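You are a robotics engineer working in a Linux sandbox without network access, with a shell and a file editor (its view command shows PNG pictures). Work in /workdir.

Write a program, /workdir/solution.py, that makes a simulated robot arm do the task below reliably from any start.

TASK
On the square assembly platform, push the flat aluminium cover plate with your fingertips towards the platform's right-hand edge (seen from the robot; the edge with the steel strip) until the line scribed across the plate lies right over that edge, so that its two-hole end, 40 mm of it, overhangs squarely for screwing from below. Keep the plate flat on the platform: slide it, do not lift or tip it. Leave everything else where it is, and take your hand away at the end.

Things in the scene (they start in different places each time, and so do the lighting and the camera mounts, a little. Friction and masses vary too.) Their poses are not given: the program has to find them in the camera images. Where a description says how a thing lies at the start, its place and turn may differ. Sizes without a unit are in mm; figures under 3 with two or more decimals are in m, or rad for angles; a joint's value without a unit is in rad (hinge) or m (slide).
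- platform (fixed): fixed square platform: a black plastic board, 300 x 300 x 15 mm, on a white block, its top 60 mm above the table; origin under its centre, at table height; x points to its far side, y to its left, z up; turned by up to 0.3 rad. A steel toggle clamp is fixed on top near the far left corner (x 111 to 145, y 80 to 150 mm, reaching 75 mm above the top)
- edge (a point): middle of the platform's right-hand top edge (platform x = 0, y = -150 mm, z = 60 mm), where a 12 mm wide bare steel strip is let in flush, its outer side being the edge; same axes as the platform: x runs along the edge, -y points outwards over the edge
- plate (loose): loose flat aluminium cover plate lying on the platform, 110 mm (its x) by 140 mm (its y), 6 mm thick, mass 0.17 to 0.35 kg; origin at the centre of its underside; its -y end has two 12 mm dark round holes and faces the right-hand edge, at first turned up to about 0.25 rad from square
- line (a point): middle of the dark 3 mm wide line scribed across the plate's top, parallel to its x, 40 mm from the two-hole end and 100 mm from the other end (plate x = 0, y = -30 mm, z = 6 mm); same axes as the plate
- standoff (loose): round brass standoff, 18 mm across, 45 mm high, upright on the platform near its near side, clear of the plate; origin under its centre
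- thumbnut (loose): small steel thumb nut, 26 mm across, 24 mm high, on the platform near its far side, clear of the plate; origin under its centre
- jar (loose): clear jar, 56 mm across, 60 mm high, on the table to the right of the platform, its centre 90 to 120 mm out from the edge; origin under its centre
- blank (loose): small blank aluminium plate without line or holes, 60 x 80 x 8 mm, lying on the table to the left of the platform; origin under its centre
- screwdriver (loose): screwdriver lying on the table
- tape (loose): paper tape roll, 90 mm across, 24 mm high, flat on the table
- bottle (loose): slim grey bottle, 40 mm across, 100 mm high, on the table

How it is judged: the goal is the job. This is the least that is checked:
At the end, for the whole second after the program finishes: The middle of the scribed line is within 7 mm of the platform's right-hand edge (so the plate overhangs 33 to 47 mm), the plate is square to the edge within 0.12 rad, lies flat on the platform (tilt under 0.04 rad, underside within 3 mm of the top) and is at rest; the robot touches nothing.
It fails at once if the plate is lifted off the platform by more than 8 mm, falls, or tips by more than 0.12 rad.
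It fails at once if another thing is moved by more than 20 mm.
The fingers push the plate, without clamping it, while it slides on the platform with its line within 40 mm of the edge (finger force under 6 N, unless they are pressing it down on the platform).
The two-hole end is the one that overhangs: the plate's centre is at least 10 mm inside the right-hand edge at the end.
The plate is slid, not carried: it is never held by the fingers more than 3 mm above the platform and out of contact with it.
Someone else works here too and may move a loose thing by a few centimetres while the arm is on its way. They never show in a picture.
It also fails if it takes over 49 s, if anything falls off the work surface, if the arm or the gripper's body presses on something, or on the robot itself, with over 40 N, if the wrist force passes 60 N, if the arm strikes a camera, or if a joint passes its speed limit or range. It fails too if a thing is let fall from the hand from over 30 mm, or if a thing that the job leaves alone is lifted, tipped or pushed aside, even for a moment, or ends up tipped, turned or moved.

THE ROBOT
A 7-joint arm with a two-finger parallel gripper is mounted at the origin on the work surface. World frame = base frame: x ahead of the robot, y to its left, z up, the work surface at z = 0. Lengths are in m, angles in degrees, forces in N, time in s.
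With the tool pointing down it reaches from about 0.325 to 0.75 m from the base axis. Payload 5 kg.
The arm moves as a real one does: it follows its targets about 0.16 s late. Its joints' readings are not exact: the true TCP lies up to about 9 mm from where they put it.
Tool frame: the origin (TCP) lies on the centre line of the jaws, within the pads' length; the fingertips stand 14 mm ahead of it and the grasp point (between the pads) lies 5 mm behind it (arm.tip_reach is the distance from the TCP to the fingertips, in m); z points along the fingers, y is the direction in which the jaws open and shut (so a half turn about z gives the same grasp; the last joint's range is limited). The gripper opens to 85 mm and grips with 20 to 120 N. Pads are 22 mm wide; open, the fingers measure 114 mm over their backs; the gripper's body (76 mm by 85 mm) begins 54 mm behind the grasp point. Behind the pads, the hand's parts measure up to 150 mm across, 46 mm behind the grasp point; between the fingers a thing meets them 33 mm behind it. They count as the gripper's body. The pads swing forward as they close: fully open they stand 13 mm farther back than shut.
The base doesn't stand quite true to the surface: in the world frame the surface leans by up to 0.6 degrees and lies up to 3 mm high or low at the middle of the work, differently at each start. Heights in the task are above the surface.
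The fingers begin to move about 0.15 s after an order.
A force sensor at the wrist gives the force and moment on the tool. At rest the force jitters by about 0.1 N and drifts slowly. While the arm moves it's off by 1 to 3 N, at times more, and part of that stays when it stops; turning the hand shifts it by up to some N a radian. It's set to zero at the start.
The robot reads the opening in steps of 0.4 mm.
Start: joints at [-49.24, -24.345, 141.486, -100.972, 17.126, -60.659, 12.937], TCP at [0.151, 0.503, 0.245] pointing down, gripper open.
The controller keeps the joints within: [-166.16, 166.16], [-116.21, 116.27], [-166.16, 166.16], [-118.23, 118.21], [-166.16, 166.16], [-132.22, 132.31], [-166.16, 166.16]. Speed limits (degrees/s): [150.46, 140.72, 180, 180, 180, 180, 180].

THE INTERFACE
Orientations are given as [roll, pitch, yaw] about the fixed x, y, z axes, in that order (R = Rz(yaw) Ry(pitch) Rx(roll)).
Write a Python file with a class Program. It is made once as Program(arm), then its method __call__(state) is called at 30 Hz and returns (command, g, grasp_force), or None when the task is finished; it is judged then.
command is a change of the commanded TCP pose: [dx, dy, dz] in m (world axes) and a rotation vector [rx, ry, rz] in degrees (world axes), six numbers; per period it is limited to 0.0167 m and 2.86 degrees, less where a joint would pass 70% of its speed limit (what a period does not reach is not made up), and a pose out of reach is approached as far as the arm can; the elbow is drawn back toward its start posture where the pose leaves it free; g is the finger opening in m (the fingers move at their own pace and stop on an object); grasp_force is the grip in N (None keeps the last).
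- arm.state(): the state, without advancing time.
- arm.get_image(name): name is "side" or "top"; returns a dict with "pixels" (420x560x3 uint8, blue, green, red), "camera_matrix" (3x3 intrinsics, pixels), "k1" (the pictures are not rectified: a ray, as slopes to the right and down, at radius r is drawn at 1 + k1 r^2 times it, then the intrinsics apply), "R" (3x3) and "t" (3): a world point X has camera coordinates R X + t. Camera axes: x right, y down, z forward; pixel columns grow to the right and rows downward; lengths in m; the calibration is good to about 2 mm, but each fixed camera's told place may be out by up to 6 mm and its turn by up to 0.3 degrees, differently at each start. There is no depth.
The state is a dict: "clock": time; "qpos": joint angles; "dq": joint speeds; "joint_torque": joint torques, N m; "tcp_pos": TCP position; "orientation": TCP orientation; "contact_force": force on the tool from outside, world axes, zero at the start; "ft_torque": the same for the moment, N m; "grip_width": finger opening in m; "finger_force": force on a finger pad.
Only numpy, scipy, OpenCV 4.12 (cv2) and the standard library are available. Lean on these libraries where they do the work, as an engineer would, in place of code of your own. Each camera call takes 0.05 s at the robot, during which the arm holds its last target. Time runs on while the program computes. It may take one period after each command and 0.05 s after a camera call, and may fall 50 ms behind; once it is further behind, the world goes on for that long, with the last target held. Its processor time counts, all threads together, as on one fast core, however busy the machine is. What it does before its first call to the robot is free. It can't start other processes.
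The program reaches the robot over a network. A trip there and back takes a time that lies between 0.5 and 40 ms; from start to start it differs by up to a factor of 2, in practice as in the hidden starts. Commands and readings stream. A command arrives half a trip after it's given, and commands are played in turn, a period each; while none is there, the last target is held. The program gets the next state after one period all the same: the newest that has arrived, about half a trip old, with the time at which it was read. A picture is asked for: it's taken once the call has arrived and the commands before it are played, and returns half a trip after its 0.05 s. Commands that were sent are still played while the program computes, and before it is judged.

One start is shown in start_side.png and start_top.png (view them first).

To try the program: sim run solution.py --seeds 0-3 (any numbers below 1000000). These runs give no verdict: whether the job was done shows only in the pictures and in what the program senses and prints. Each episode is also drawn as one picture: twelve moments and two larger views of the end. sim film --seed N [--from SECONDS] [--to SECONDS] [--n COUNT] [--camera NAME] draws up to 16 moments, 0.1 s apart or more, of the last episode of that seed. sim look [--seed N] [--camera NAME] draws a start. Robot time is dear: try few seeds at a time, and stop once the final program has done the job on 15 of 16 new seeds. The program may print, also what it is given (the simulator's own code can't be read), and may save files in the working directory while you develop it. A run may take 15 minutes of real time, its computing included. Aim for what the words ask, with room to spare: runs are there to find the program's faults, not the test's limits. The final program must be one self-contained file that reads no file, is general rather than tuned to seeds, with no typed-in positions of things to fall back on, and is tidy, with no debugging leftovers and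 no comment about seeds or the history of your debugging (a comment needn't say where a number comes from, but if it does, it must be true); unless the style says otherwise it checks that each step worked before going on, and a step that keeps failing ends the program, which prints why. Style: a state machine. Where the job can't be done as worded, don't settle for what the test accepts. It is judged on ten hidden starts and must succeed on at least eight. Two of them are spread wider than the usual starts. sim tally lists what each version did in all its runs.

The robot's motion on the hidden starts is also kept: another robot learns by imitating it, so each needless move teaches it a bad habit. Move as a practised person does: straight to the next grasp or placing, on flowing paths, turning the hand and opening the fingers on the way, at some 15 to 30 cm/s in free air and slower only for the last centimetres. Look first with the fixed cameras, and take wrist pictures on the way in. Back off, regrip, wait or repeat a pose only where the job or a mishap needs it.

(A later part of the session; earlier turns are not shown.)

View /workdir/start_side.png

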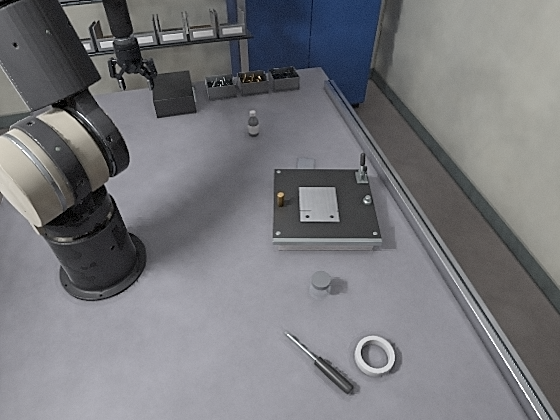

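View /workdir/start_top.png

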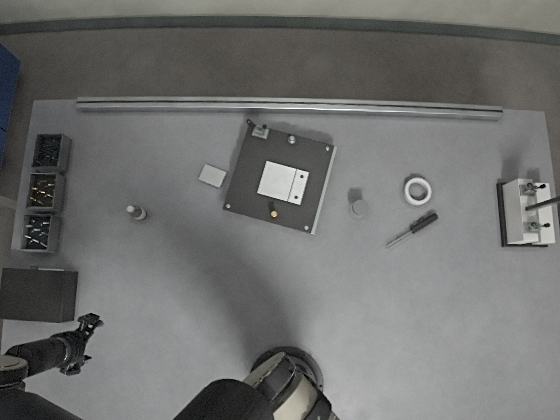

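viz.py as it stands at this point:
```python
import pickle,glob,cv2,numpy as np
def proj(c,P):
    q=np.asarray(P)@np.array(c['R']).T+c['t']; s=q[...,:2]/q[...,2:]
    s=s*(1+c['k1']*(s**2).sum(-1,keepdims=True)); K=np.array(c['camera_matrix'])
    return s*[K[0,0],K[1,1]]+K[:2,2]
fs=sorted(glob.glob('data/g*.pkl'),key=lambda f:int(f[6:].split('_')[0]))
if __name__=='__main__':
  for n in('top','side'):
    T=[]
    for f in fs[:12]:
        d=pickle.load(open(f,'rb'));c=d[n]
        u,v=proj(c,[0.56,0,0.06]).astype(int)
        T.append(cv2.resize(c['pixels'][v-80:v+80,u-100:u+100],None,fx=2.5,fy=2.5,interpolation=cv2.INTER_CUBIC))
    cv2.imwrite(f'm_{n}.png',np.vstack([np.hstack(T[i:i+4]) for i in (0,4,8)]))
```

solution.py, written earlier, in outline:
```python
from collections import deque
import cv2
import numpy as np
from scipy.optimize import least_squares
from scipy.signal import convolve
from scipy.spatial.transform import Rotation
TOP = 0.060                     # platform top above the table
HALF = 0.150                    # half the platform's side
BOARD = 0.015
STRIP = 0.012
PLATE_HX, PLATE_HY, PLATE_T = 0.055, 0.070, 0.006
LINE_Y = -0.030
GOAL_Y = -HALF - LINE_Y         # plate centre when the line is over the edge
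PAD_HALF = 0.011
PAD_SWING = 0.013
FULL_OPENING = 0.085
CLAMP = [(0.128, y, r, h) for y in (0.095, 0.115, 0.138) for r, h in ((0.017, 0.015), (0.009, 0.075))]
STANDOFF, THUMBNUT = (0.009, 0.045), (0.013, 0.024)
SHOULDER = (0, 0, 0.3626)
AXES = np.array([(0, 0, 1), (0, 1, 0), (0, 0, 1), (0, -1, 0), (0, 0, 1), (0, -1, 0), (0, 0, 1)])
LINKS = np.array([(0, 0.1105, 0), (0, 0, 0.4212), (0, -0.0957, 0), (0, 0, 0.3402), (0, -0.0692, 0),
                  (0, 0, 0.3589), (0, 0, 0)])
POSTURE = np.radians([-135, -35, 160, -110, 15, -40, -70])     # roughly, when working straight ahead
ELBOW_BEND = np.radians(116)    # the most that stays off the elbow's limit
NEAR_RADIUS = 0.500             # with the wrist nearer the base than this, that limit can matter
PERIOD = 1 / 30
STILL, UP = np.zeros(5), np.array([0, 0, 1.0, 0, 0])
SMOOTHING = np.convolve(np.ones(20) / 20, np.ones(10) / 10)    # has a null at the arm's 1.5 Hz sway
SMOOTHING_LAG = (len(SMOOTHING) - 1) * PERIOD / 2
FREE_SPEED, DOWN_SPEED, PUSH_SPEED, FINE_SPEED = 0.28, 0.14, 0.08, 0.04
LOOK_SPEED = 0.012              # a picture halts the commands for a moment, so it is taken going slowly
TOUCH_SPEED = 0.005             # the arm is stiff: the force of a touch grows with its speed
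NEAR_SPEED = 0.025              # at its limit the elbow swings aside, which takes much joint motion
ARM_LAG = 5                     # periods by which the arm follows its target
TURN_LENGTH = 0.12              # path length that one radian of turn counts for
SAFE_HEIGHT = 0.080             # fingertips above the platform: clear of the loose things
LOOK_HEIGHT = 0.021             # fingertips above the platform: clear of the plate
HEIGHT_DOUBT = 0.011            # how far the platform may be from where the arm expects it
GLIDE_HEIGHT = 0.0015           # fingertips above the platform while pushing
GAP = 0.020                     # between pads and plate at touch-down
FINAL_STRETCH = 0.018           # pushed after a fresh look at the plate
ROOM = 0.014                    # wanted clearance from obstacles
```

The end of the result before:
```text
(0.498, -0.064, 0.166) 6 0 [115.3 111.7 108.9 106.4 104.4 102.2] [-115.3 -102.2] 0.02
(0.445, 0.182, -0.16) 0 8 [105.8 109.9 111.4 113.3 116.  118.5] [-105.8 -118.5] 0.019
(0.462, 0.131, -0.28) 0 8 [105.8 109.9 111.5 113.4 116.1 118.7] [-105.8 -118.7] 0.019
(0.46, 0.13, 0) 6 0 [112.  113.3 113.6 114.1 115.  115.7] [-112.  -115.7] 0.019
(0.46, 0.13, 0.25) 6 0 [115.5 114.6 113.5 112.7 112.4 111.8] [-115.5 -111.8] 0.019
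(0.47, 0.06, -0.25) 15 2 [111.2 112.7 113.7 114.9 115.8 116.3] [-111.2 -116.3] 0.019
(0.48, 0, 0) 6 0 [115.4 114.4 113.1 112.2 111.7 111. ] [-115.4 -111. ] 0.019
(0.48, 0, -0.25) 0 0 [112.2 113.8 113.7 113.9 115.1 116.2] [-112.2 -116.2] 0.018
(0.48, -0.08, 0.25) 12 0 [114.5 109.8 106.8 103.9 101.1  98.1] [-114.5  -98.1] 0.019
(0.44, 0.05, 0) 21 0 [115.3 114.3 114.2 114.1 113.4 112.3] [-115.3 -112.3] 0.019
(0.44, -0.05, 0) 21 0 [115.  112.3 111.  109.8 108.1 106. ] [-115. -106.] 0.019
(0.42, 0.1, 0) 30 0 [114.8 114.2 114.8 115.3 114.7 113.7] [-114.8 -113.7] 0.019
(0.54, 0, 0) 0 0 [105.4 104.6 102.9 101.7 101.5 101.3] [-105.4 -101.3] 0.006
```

```bash
cd /workdir; rm data/t_*; cat solution.py hook.txt > dbg.py; sim run dbg.py --seeds 9 | grep -v drawn;  sim run dbg.py --seeds 14-20 | grep -v drawn
```

```text
seed 9: ran (15.17 s)
  peaks (forces smoothed over 0.04 s; joint_speed as a share of its limit): {'wrist_N': 11.89, 'joint_speed': 0.28}
  printed:
     plan [ 5.4  9.8 11.9] [array([-136.,  -12.]), array([124., -88.])] slant 0 open 0.06 lean 6 cramped 0 room 35 gap 20
     descend t=3.68 plate [ 6.  10.2 12.2] held [-0.2 90.2 -0.3] side
     plan [ 6.  10.2 12.2] [array([-134.,  -12.]), array([126., -84.])] slant 0 open 0.06 lean 6 cramped 0 room 36 gap 20
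     push t=7.97 plate [ 6.  10.4 12.3] held [ 0.6 90.2 -0.1] side
     finish t=10.62 plate [ 14.5 -96.9  -0.2] held [ 0.6 69.1  0.2] side
     verify t=12.01 plate [  14.6 -119.9    0.1] held [ 0.5 69.6  0.1] side
    Done: the line is +0.1 mm inside the edge, +0.002 rad from square.
     touch dz -4.1 zrange 0.3..1.1 rise 0.4 Fz 1.2 ff 0.6 j4 -115 r_497_-65
1 run
seed 14: ran (14.11 s)
  peaks (forces smoothed over 0.04 s; joint_speed as a share of its limit): {'wrist_N': 15.03, 'joint_speed': 0.3}
  printed:
     plan [  3.8 -14.    6.5] [array([-130.,   12.]), array([128.,  -8.])] slant 0 open 0.06 lean 0 cramped 0 room 52 gap 20
     descend t=3.65 plate [  2.9 -13.    6.2] held [ 0.6 90.3  0.5] side
     plan [  2.9 -13.    6.2] [array([-134.,   10.]), array([124., -14.])] slant 0 open 0.06 lean 0 cramped 0 room 49 gap 20
     push t=7.24 plate [  2.9 -13.    6.1] held [-0.  89.1 -0. ] side
     finish t=9.56 plate [  5.3 -96.2  -0.2] held [ 1.1 66.7  0.2] side
     verify t=11.01 plate [   5.4 -120.    -0.1] held [ 0.9 67.2  0.3] side
    Done: the line is -0.0 mm inside the edge, -0.001 rad from square.
     touch dz -1.0 zrange 0.3..1.3 rise 0.4 Fz 1.3 ff 1.1 j4 -79 r_655_70
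seed 15: ran (26.55 s)
  peaks (forces smoothed over 0.04 s; joint_speed as a share of its limit): {'wrist_N': 21.67, 'joint_speed': 0.25}
  printed:
     plan [  1.4 -40.2  -4.3] [array([-128.,   74.]), array([132., -18.])] slant 0 open 0.06 lean 0 cramped 0 room 41 gap 20
     descend t=3.72 plate [  0.6 -39.2  -4.3] held [ 0.9 90.4  0.1] side
     plan [  0.6 -39.2  -4.3] [array([-130.,   74.]), array([130., -12.])] slant 0 open 0.06 lean 0 cramped 0 room 41 gap 20
     push t=8.24 plate [  0.6 -39.3  -4.3] held [ 0.1 89.8 -0. ] side
    Trying again: the push was blocked.
     descend t=9.59 plate [  0.6 -39.2  -4.3] held [ 0. 98.  0.] side
     plan [  0.6 -39.2  -4.3] [array([-130.,   74.]), array([130., -12.])] slant 0 open 0.06 lean 0 cramped 0 room 41 gap 20
     push t=14.14 plate [  0.6 -39.2  -4.3] held [ 0.1 89.8 -0. ] side
    Trying again: the push was blocked.
     descend t=15.49 plate [  0.5 -39.2  -4.2] held [ 0.2 98.1 -0.1] side
     plan [  0.5 -39.2  -4.2] [array([-130.,   74.]), array([130., -12.])] slant 0 open 0.06 lean 0 cramped 0 room 42 gap 20
     push t=20.04 plate [  0.6 -39.3  -4.3] held [ 0.  90.   0.1] side
     finish t=22.02 plate [ -1.7 -99.8   0. ] held [ 0.4 71.   0.1] side
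     verify t=23.38 plate [  -2.2 -119.8   -1.1] held [-0.4 71.2  1.2] side
    Done: the line is +0.2 mm inside the edge, -0.020 rad from square.
     touch dz -5.4 zrange 0.7..1.4 rise 0.9 Fz 3.0 ff 1.2 j4 -115 r_497_-21
seed 16: ran (13.01 s)
  peaks (forces smoothed over 0.04 s; joint_speed as a share of its limit): {'wrist_N': 13.26, 'joint_speed': 0.29}
  printed:
     plan [  2.1 -47.8  10.4] [array([-138.,   48.]), array([128., -70.])] slant 0 open 0.06 lean 0 cramped 0 room 48 gap 20
     descend t=3.62 plate [  1.9 -47.8  10.3] held [ 0.2 91.2  0.2] side
     plan [  1.9 -47.8  10.3] [array([-138.,   44.]), array([126., -78.])] slant 0 open 0.06 lean 0 cramped 0 room 48 gap 20
     push t=6.73 plate [  1.8 -47.7  10.4] held [ 0.3 89.2 -0.1] side
     finish t=8.72 plate [   4.8 -106.    -0.4] held [ 0.1 75.9  0.4] side
     verify t=9.91 plate [   4.8 -120.7   -0.2] held [-0.1 76.9  0.6] side
    Done: the line is -0.7 mm inside the edge, -0.003 rad from square.
     touch dz 1.1 zrange -0.1..1.3 rise 0.4 Fz 2.6 ff 1.1 j4 -73 r_661_131
seed 17: ran (13.94 s)
  peaks (forces smoothed over 0.04 s; joint_speed as a share of its limit): {'wrist_N': 17.63, 'joint_speed': 0.25}
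  printed:
     plan [-12.5 -24.8   3.3] [array([-128.,  -80.]), array([126., -78.])] slant 0 open 0.06 lean 0 cramped 0 room 48 gap 20
     descend t=3.52 plate [-12.2 -23.7   3.3] held [-0.1 90.2  0.1] side
     plan [-12.2 -23.7   3.3] [array([-128.,  -82.]), array([128., -74.])] slant 0 open 0.06 lean 0 cramped 0 room 49 gap 20
     push t=7.20 plate [-12.3 -23.7   3.4] held [ 0.3 90.  -0.1] side
     finish t=9.35 plate [-12.5 -97.4  -0.9] held [ 1.  67.8  0.9] side
     verify t=10.81 plate [ -12.7 -119.8   -0.1] held [ 1.  68.2  1. ] side
    Done: the line is +0.2 mm inside the edge, -0.001 rad from square.
     touch dz -1.3 zrange 0.5..1.1 rise 0.6 Fz 2.4 ff 1.2 j4 -111 r_523_12
seed 18: ran (18.17 s)
  peaks (forces smoothed over 0.04 s; joint_speed as a share of its limit): {'wrist_N': 20.64, 'joint_speed': 0.29}
  printed:
     plan [ 13.  -12.6   2.2] [array([-132.,  -60.]), array([126.,  28.])] slant 0 open 0.06 lean 0 cramped 0 room 38 gap 20
     descend t=3.15 plate [ 13.8 -12.3   2.1] held [-1.1 90.7  0.2] side
     plan [ 13.8 -12.3   2.1] [array([-130.,  -64.]), array([128.,  38.])] slant 0 open 0.06 lean 0 cramped 0 room 37 gap 20
     push t=6.60 plate [ 13.4 -12.2   2.3] held [ 1.1 89.4 -0.3] side
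    Trying again: the push was blocked.
     descend t=7.92 plate [ 13.8 -12.2   2.3] held [ 0.6 97.6 -0.3] side
     plan [ 13.8 -12.2   2.3] [array([-130.,  -64.]), array([128.,  36.])] slant 0 open 0.06 lean 0 cramped 0 room 38 gap 20
     push t=11.38 plate [ 13.5 -12.3   2.1] held [ 0.2 89.8  0.2] side
     finish t=13.66 plate [ 13.2 -97.2  -0.8] held [ 1.  68.   0.8] side
     verify t=15.04 plate [  12.6 -120.4   -0. ] held [ 1.7 68.9  0.8] side
    Done: the line is -0.4 mm inside the edge, -0.000 rad from square.
     touch dz -0.3 zrange 0.8..1.6 rise 0.9 Fz 2.1 ff 1.1 j4 -115 r_476_132
seed 19: ran (13.46 s)
  peaks (forces smoothed over 0.04 s; joint_speed as a share of its limit): {'wrist_N': 10.71, 'joint_speed': 0.28}
  printed:
     plan [-9.  -3.6  1.3] [array([-132.,   66.]), array([126., -38.])] slant 0 open 0.06 lean 0 cramped 0 room 48 gap 20
     descend t=3.50 plate [-8.8 -3.6  1.4] held [-0.3 91.  -0. ] top
     plan [-8.8 -3.6  1.4] [array([-136.,  130.]), array([126., -36.])] slant 0 open 0.06 lean 0 cramped 0 room 53 gap 20
     push t=6.42 plate [-9.6  0.5  2.4] held [ 2.5 85.3 -1.1] side
     finish t=8.84 plate [ -9.6 -95.9  -0.9] held [ 0.7 65.7  0.9] side
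     verify t=10.39 plate [  -9.9 -119.6    0.4] held [ 1.5 66.   0.5] side
    Done: the line is +0.4 mm inside the edge, +0.006 rad from square.
     touch dz 2.0 zrange 0.2..1.4 rise 0.4 Fz 5.3 ff 2.5 j4 -80 r_642_197
seed 20: ran (13.81 s)
  peaks (forces smoothed over 0.04 s; joint_speed as a share of its limit): {'wrist_N': 10.99, 'joint_speed': 0.35}
  printed:
     plan [ -6.9 -44.7  14.1] [array([-128.,   -8.]), array([124., -52.])] slant 0 open 0.06 lean 15 cramped 0 room 36 gap 20
     descend t=3.35 plate [ -6.1 -44.   13.8] held [-1.9 90.   0.4] side
     plan [ -6.1 -44.   13.8] [array([-130.,  -12.]), array([122., -54.])] slant 0 open 0.06 lean 15 cramped 0 room 40 gap 20
     push t=7.51 plate [ -6.1 -44.   13.8] held [ 0.2 90.1  0. ] side
     finish t=9.56 plate [  -0.1 -108.    -0.6] held [-1.1 79.3  0.5] side
     verify t=10.68 plate [  -0.6 -120.2   -0.1] held [-0.8 79.8  0.6] side
    Done: the line is -0.2 mm inside the edge, -0.001 rad from square.
     touch dz -3.6 zrange 0.4..1.0 rise 0.4 Fz 4.0 ff 1.2 j4 -115 r_470_83
7 run
```

```bash
cd /workdir; cat > v2.py <<'E'
import pickle,sys,glob
from solution import *
from viz import proj
L=pickle.load(open(sys.argv[1],'rb'));T=[]
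for st,n,c,sh in L['pics']:
    u,v=proj(sh,[*L['frame'][:2],.06]).astype(int)
    im=cv2.resize(cv2.copyMakeBorder(sh['pixels'],99,99,99,99,0)[v+99-60:v+99+60,u+99-65:u+99+65],None,fx=3.8,fy=3.8,interpolation=cv2.INTER_CUBIC)
    cv2.putText(im,st+n,(5,20),0,.7,(0,255,255),2);T.append(im)
T+=[T[0]*0]*(-len(T)%4)
cv2.imwrite('m.png',np.vstack([np.hstack(T[i:i+4]) for i in range(0,len(T),4)]))
E
python3 v2.py data/r_642_197.pkl
python3 - <<'E'
import pickle,glob,cv2,numpy as np
T=[]
for f in sorted(glob.glob('/workdir/data/r_*.pkl')):
    P=[p[3]['pixels'] for p in pickle.load(open(f,'rb'))['pics'] if p[1]=='side']
    a,b=[cv2.cvtColor(p,cv2.COLOR_BGR2GRAY) for p in (P[0],P[1])]
    T.append(np.dstack([a,a,b])[70:420,170:530])
T+=[T[0]*0]*(-len(T)%6)
cv2.imwrite('/workdir/m2.png',np.vstack([np.hstack(T[i:i+6]) for i in range(0,len(T),6)]))
E
```

View /workdir/m.png

View /workdir/m2.png

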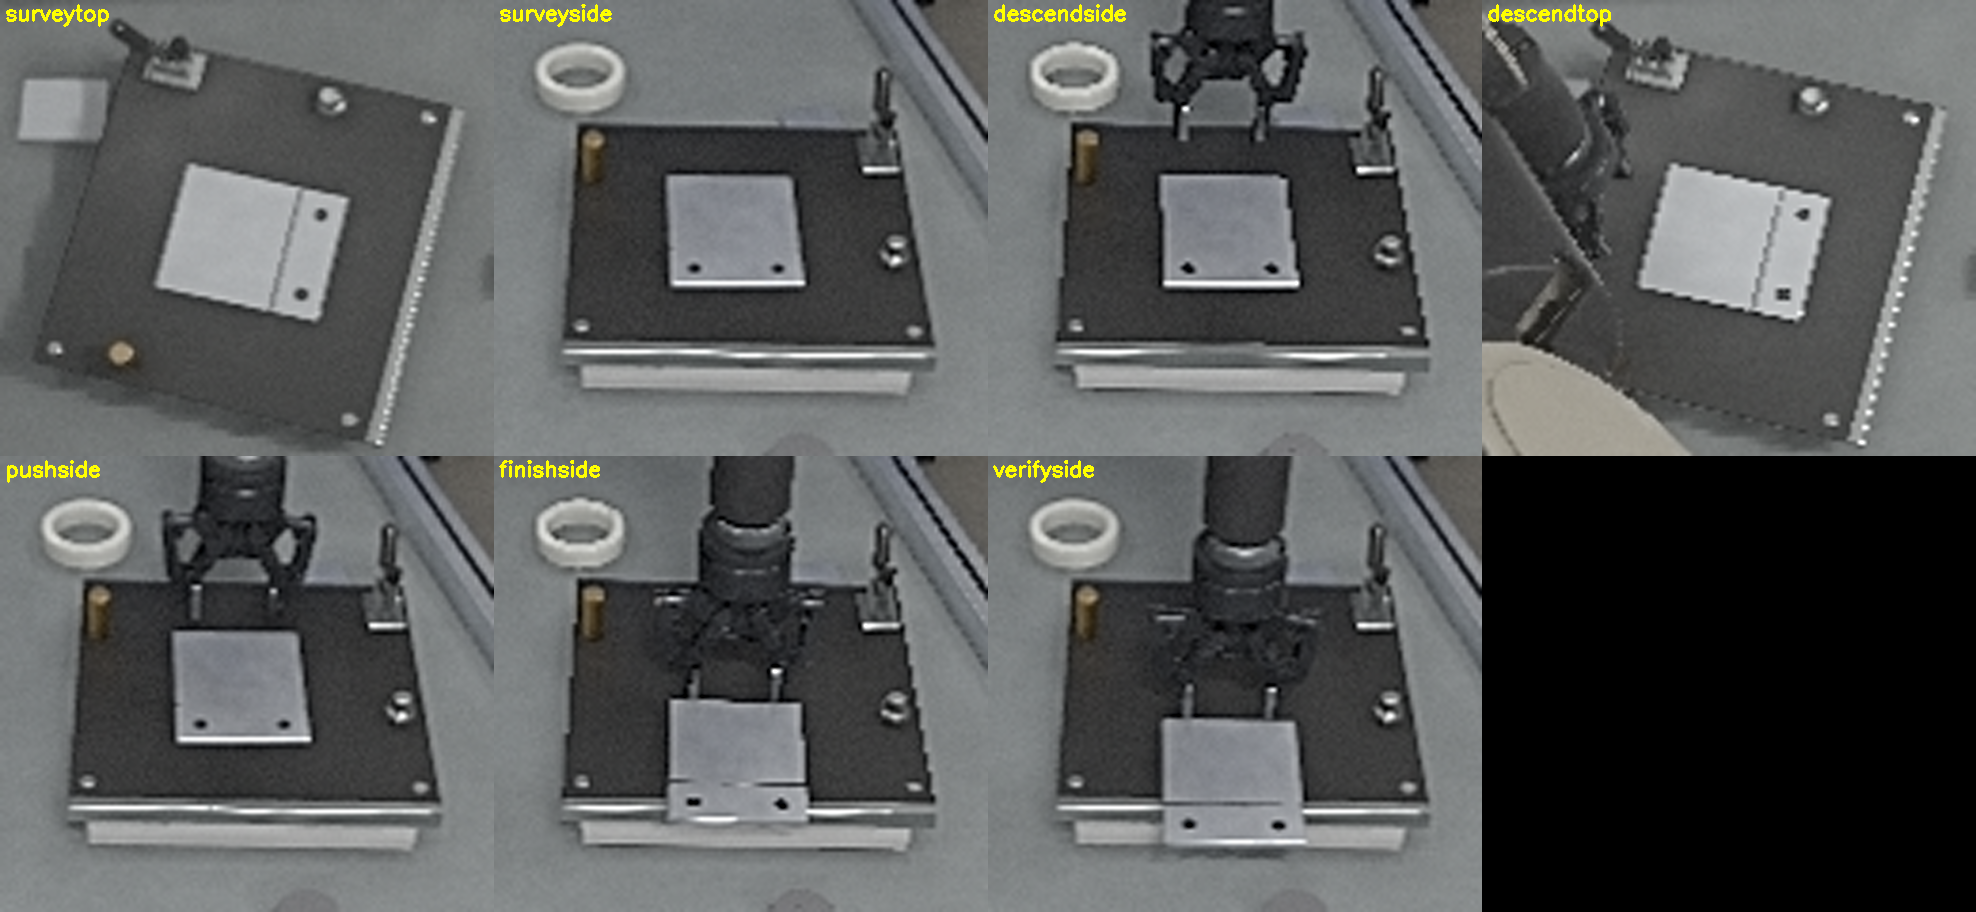

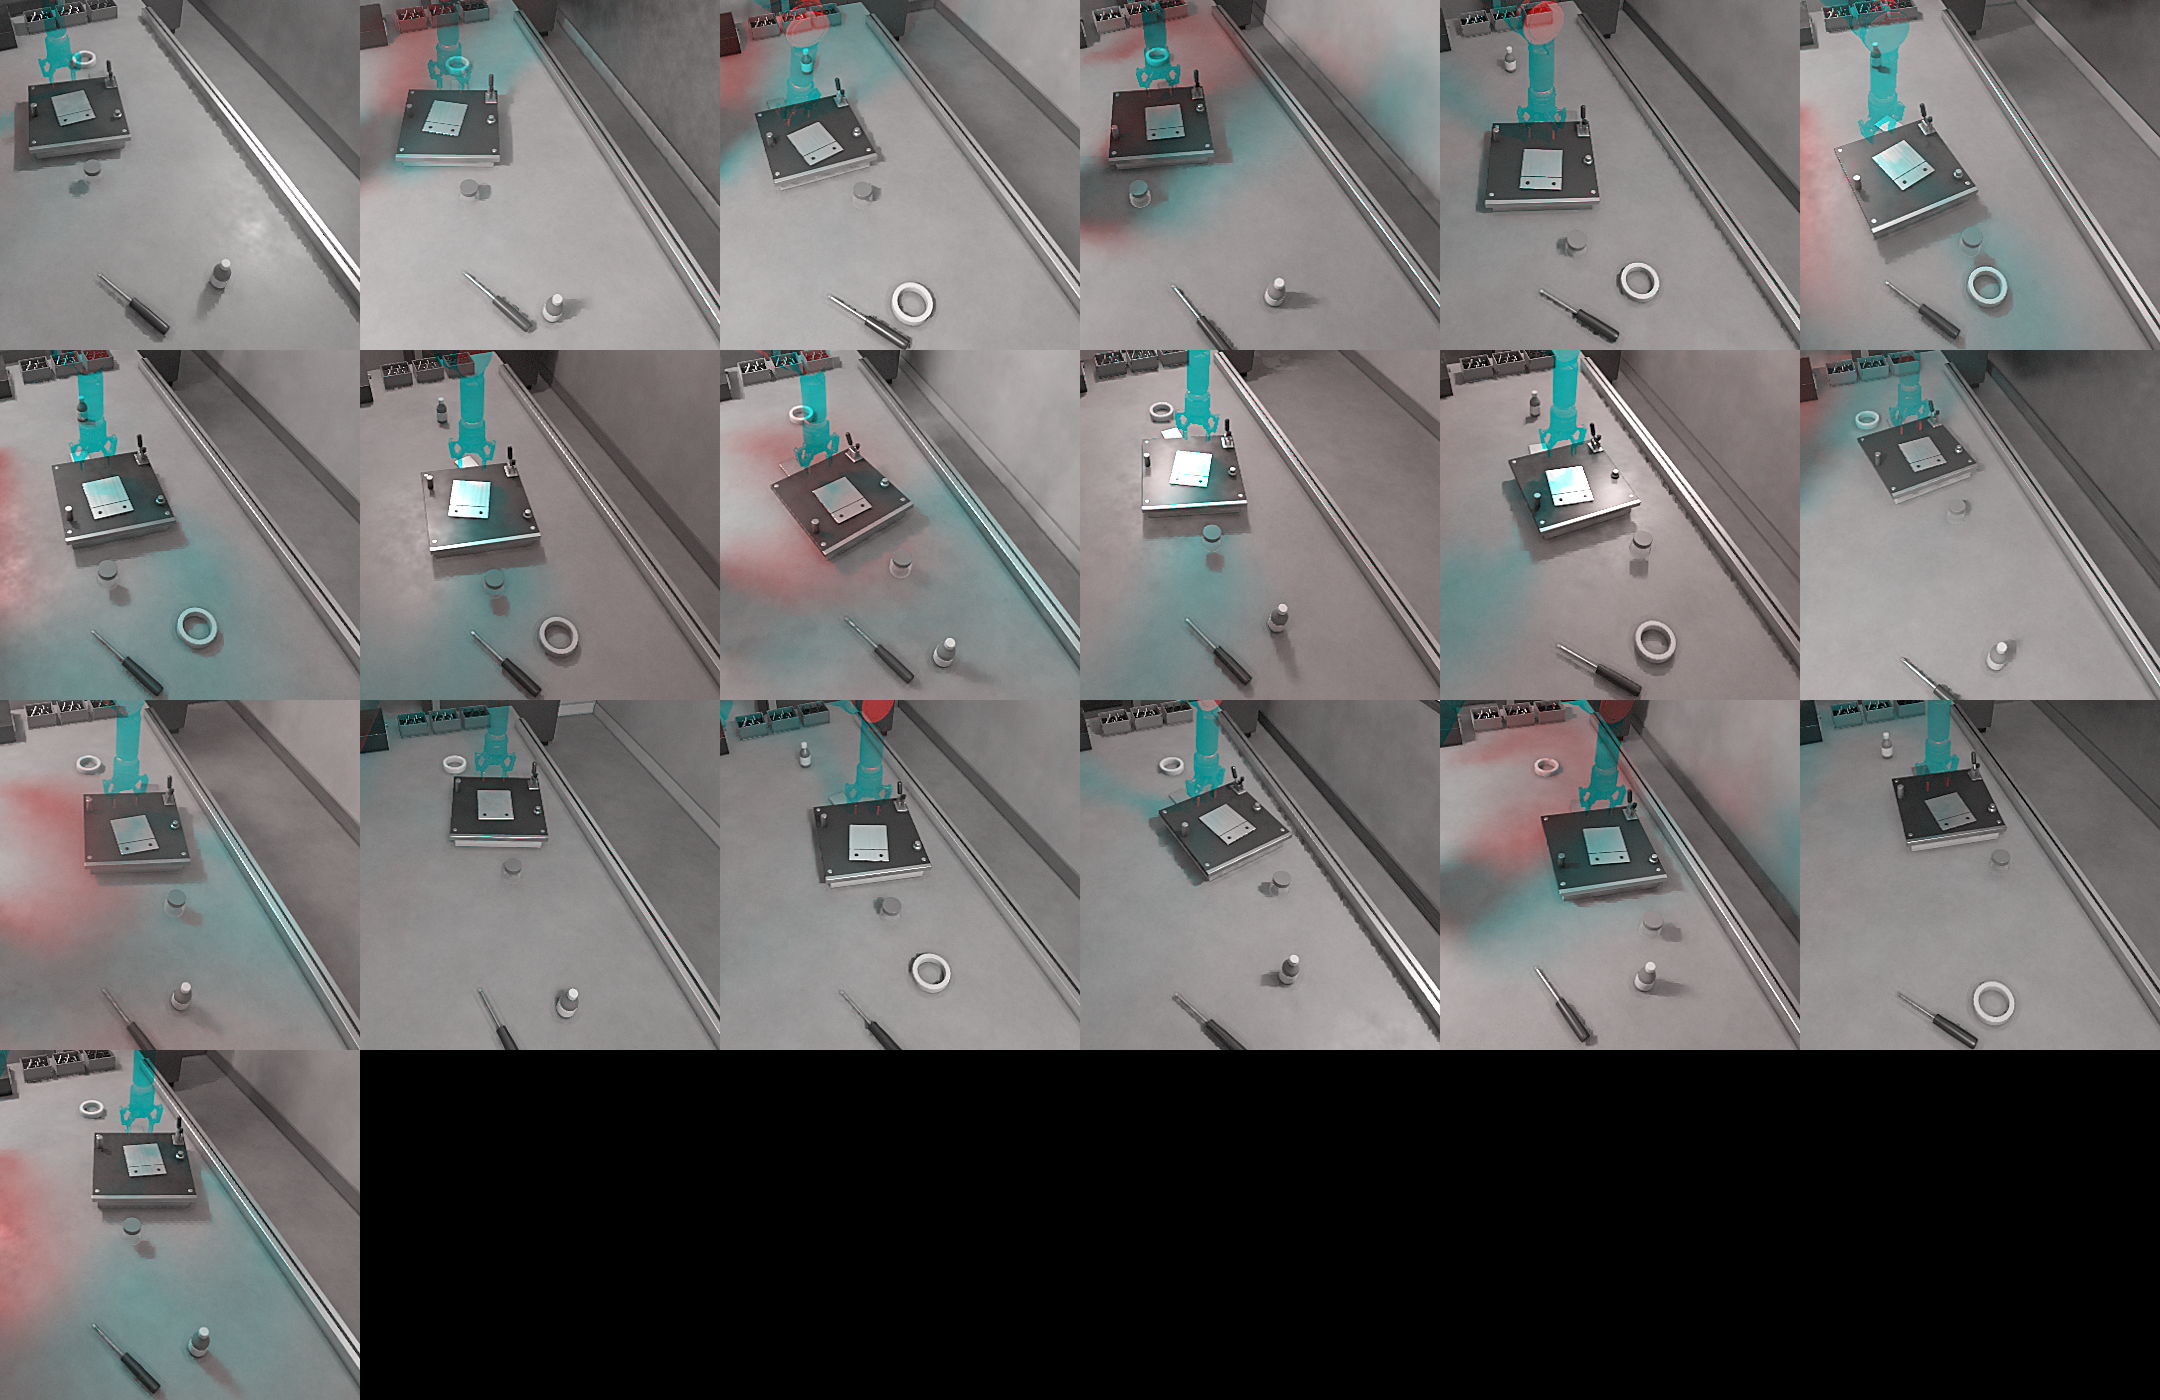

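```bash
cd /workdir; cat > holes.py <<'E'
from solution import *
import pickle,glob
H=[]
for f in glob.glob('data/g*.pkl'):
    p=Picture(pickle.load(open(f,'rb'))['top']);v=View(p,np.array([.54,0,0]),.28,.5);pl=compose(v.pose,v.plate(p,np.zeros(3),.1,.55));h=[]
    for sx in(-1,1):
        g=grid(.011,.011,.0005)+(sx*.034,-.052);im=p.sample(place(pl,g),v.z+PLATE_T);w=np.maximum(np.percentile(im,60)*.8-im,0);h+=list((g*w[...,None]).sum((0,1))/w.sum())
    H.append(h)
print(np.mean(H,0)*1e3,np.std(H,0)*1e3)
E
python3 holes.py
```

```text
[-34.99778823 -52.37233096  35.02270648 -52.28410186] [0.22214807 0.32969825 0.23995415 0.26708178]
```

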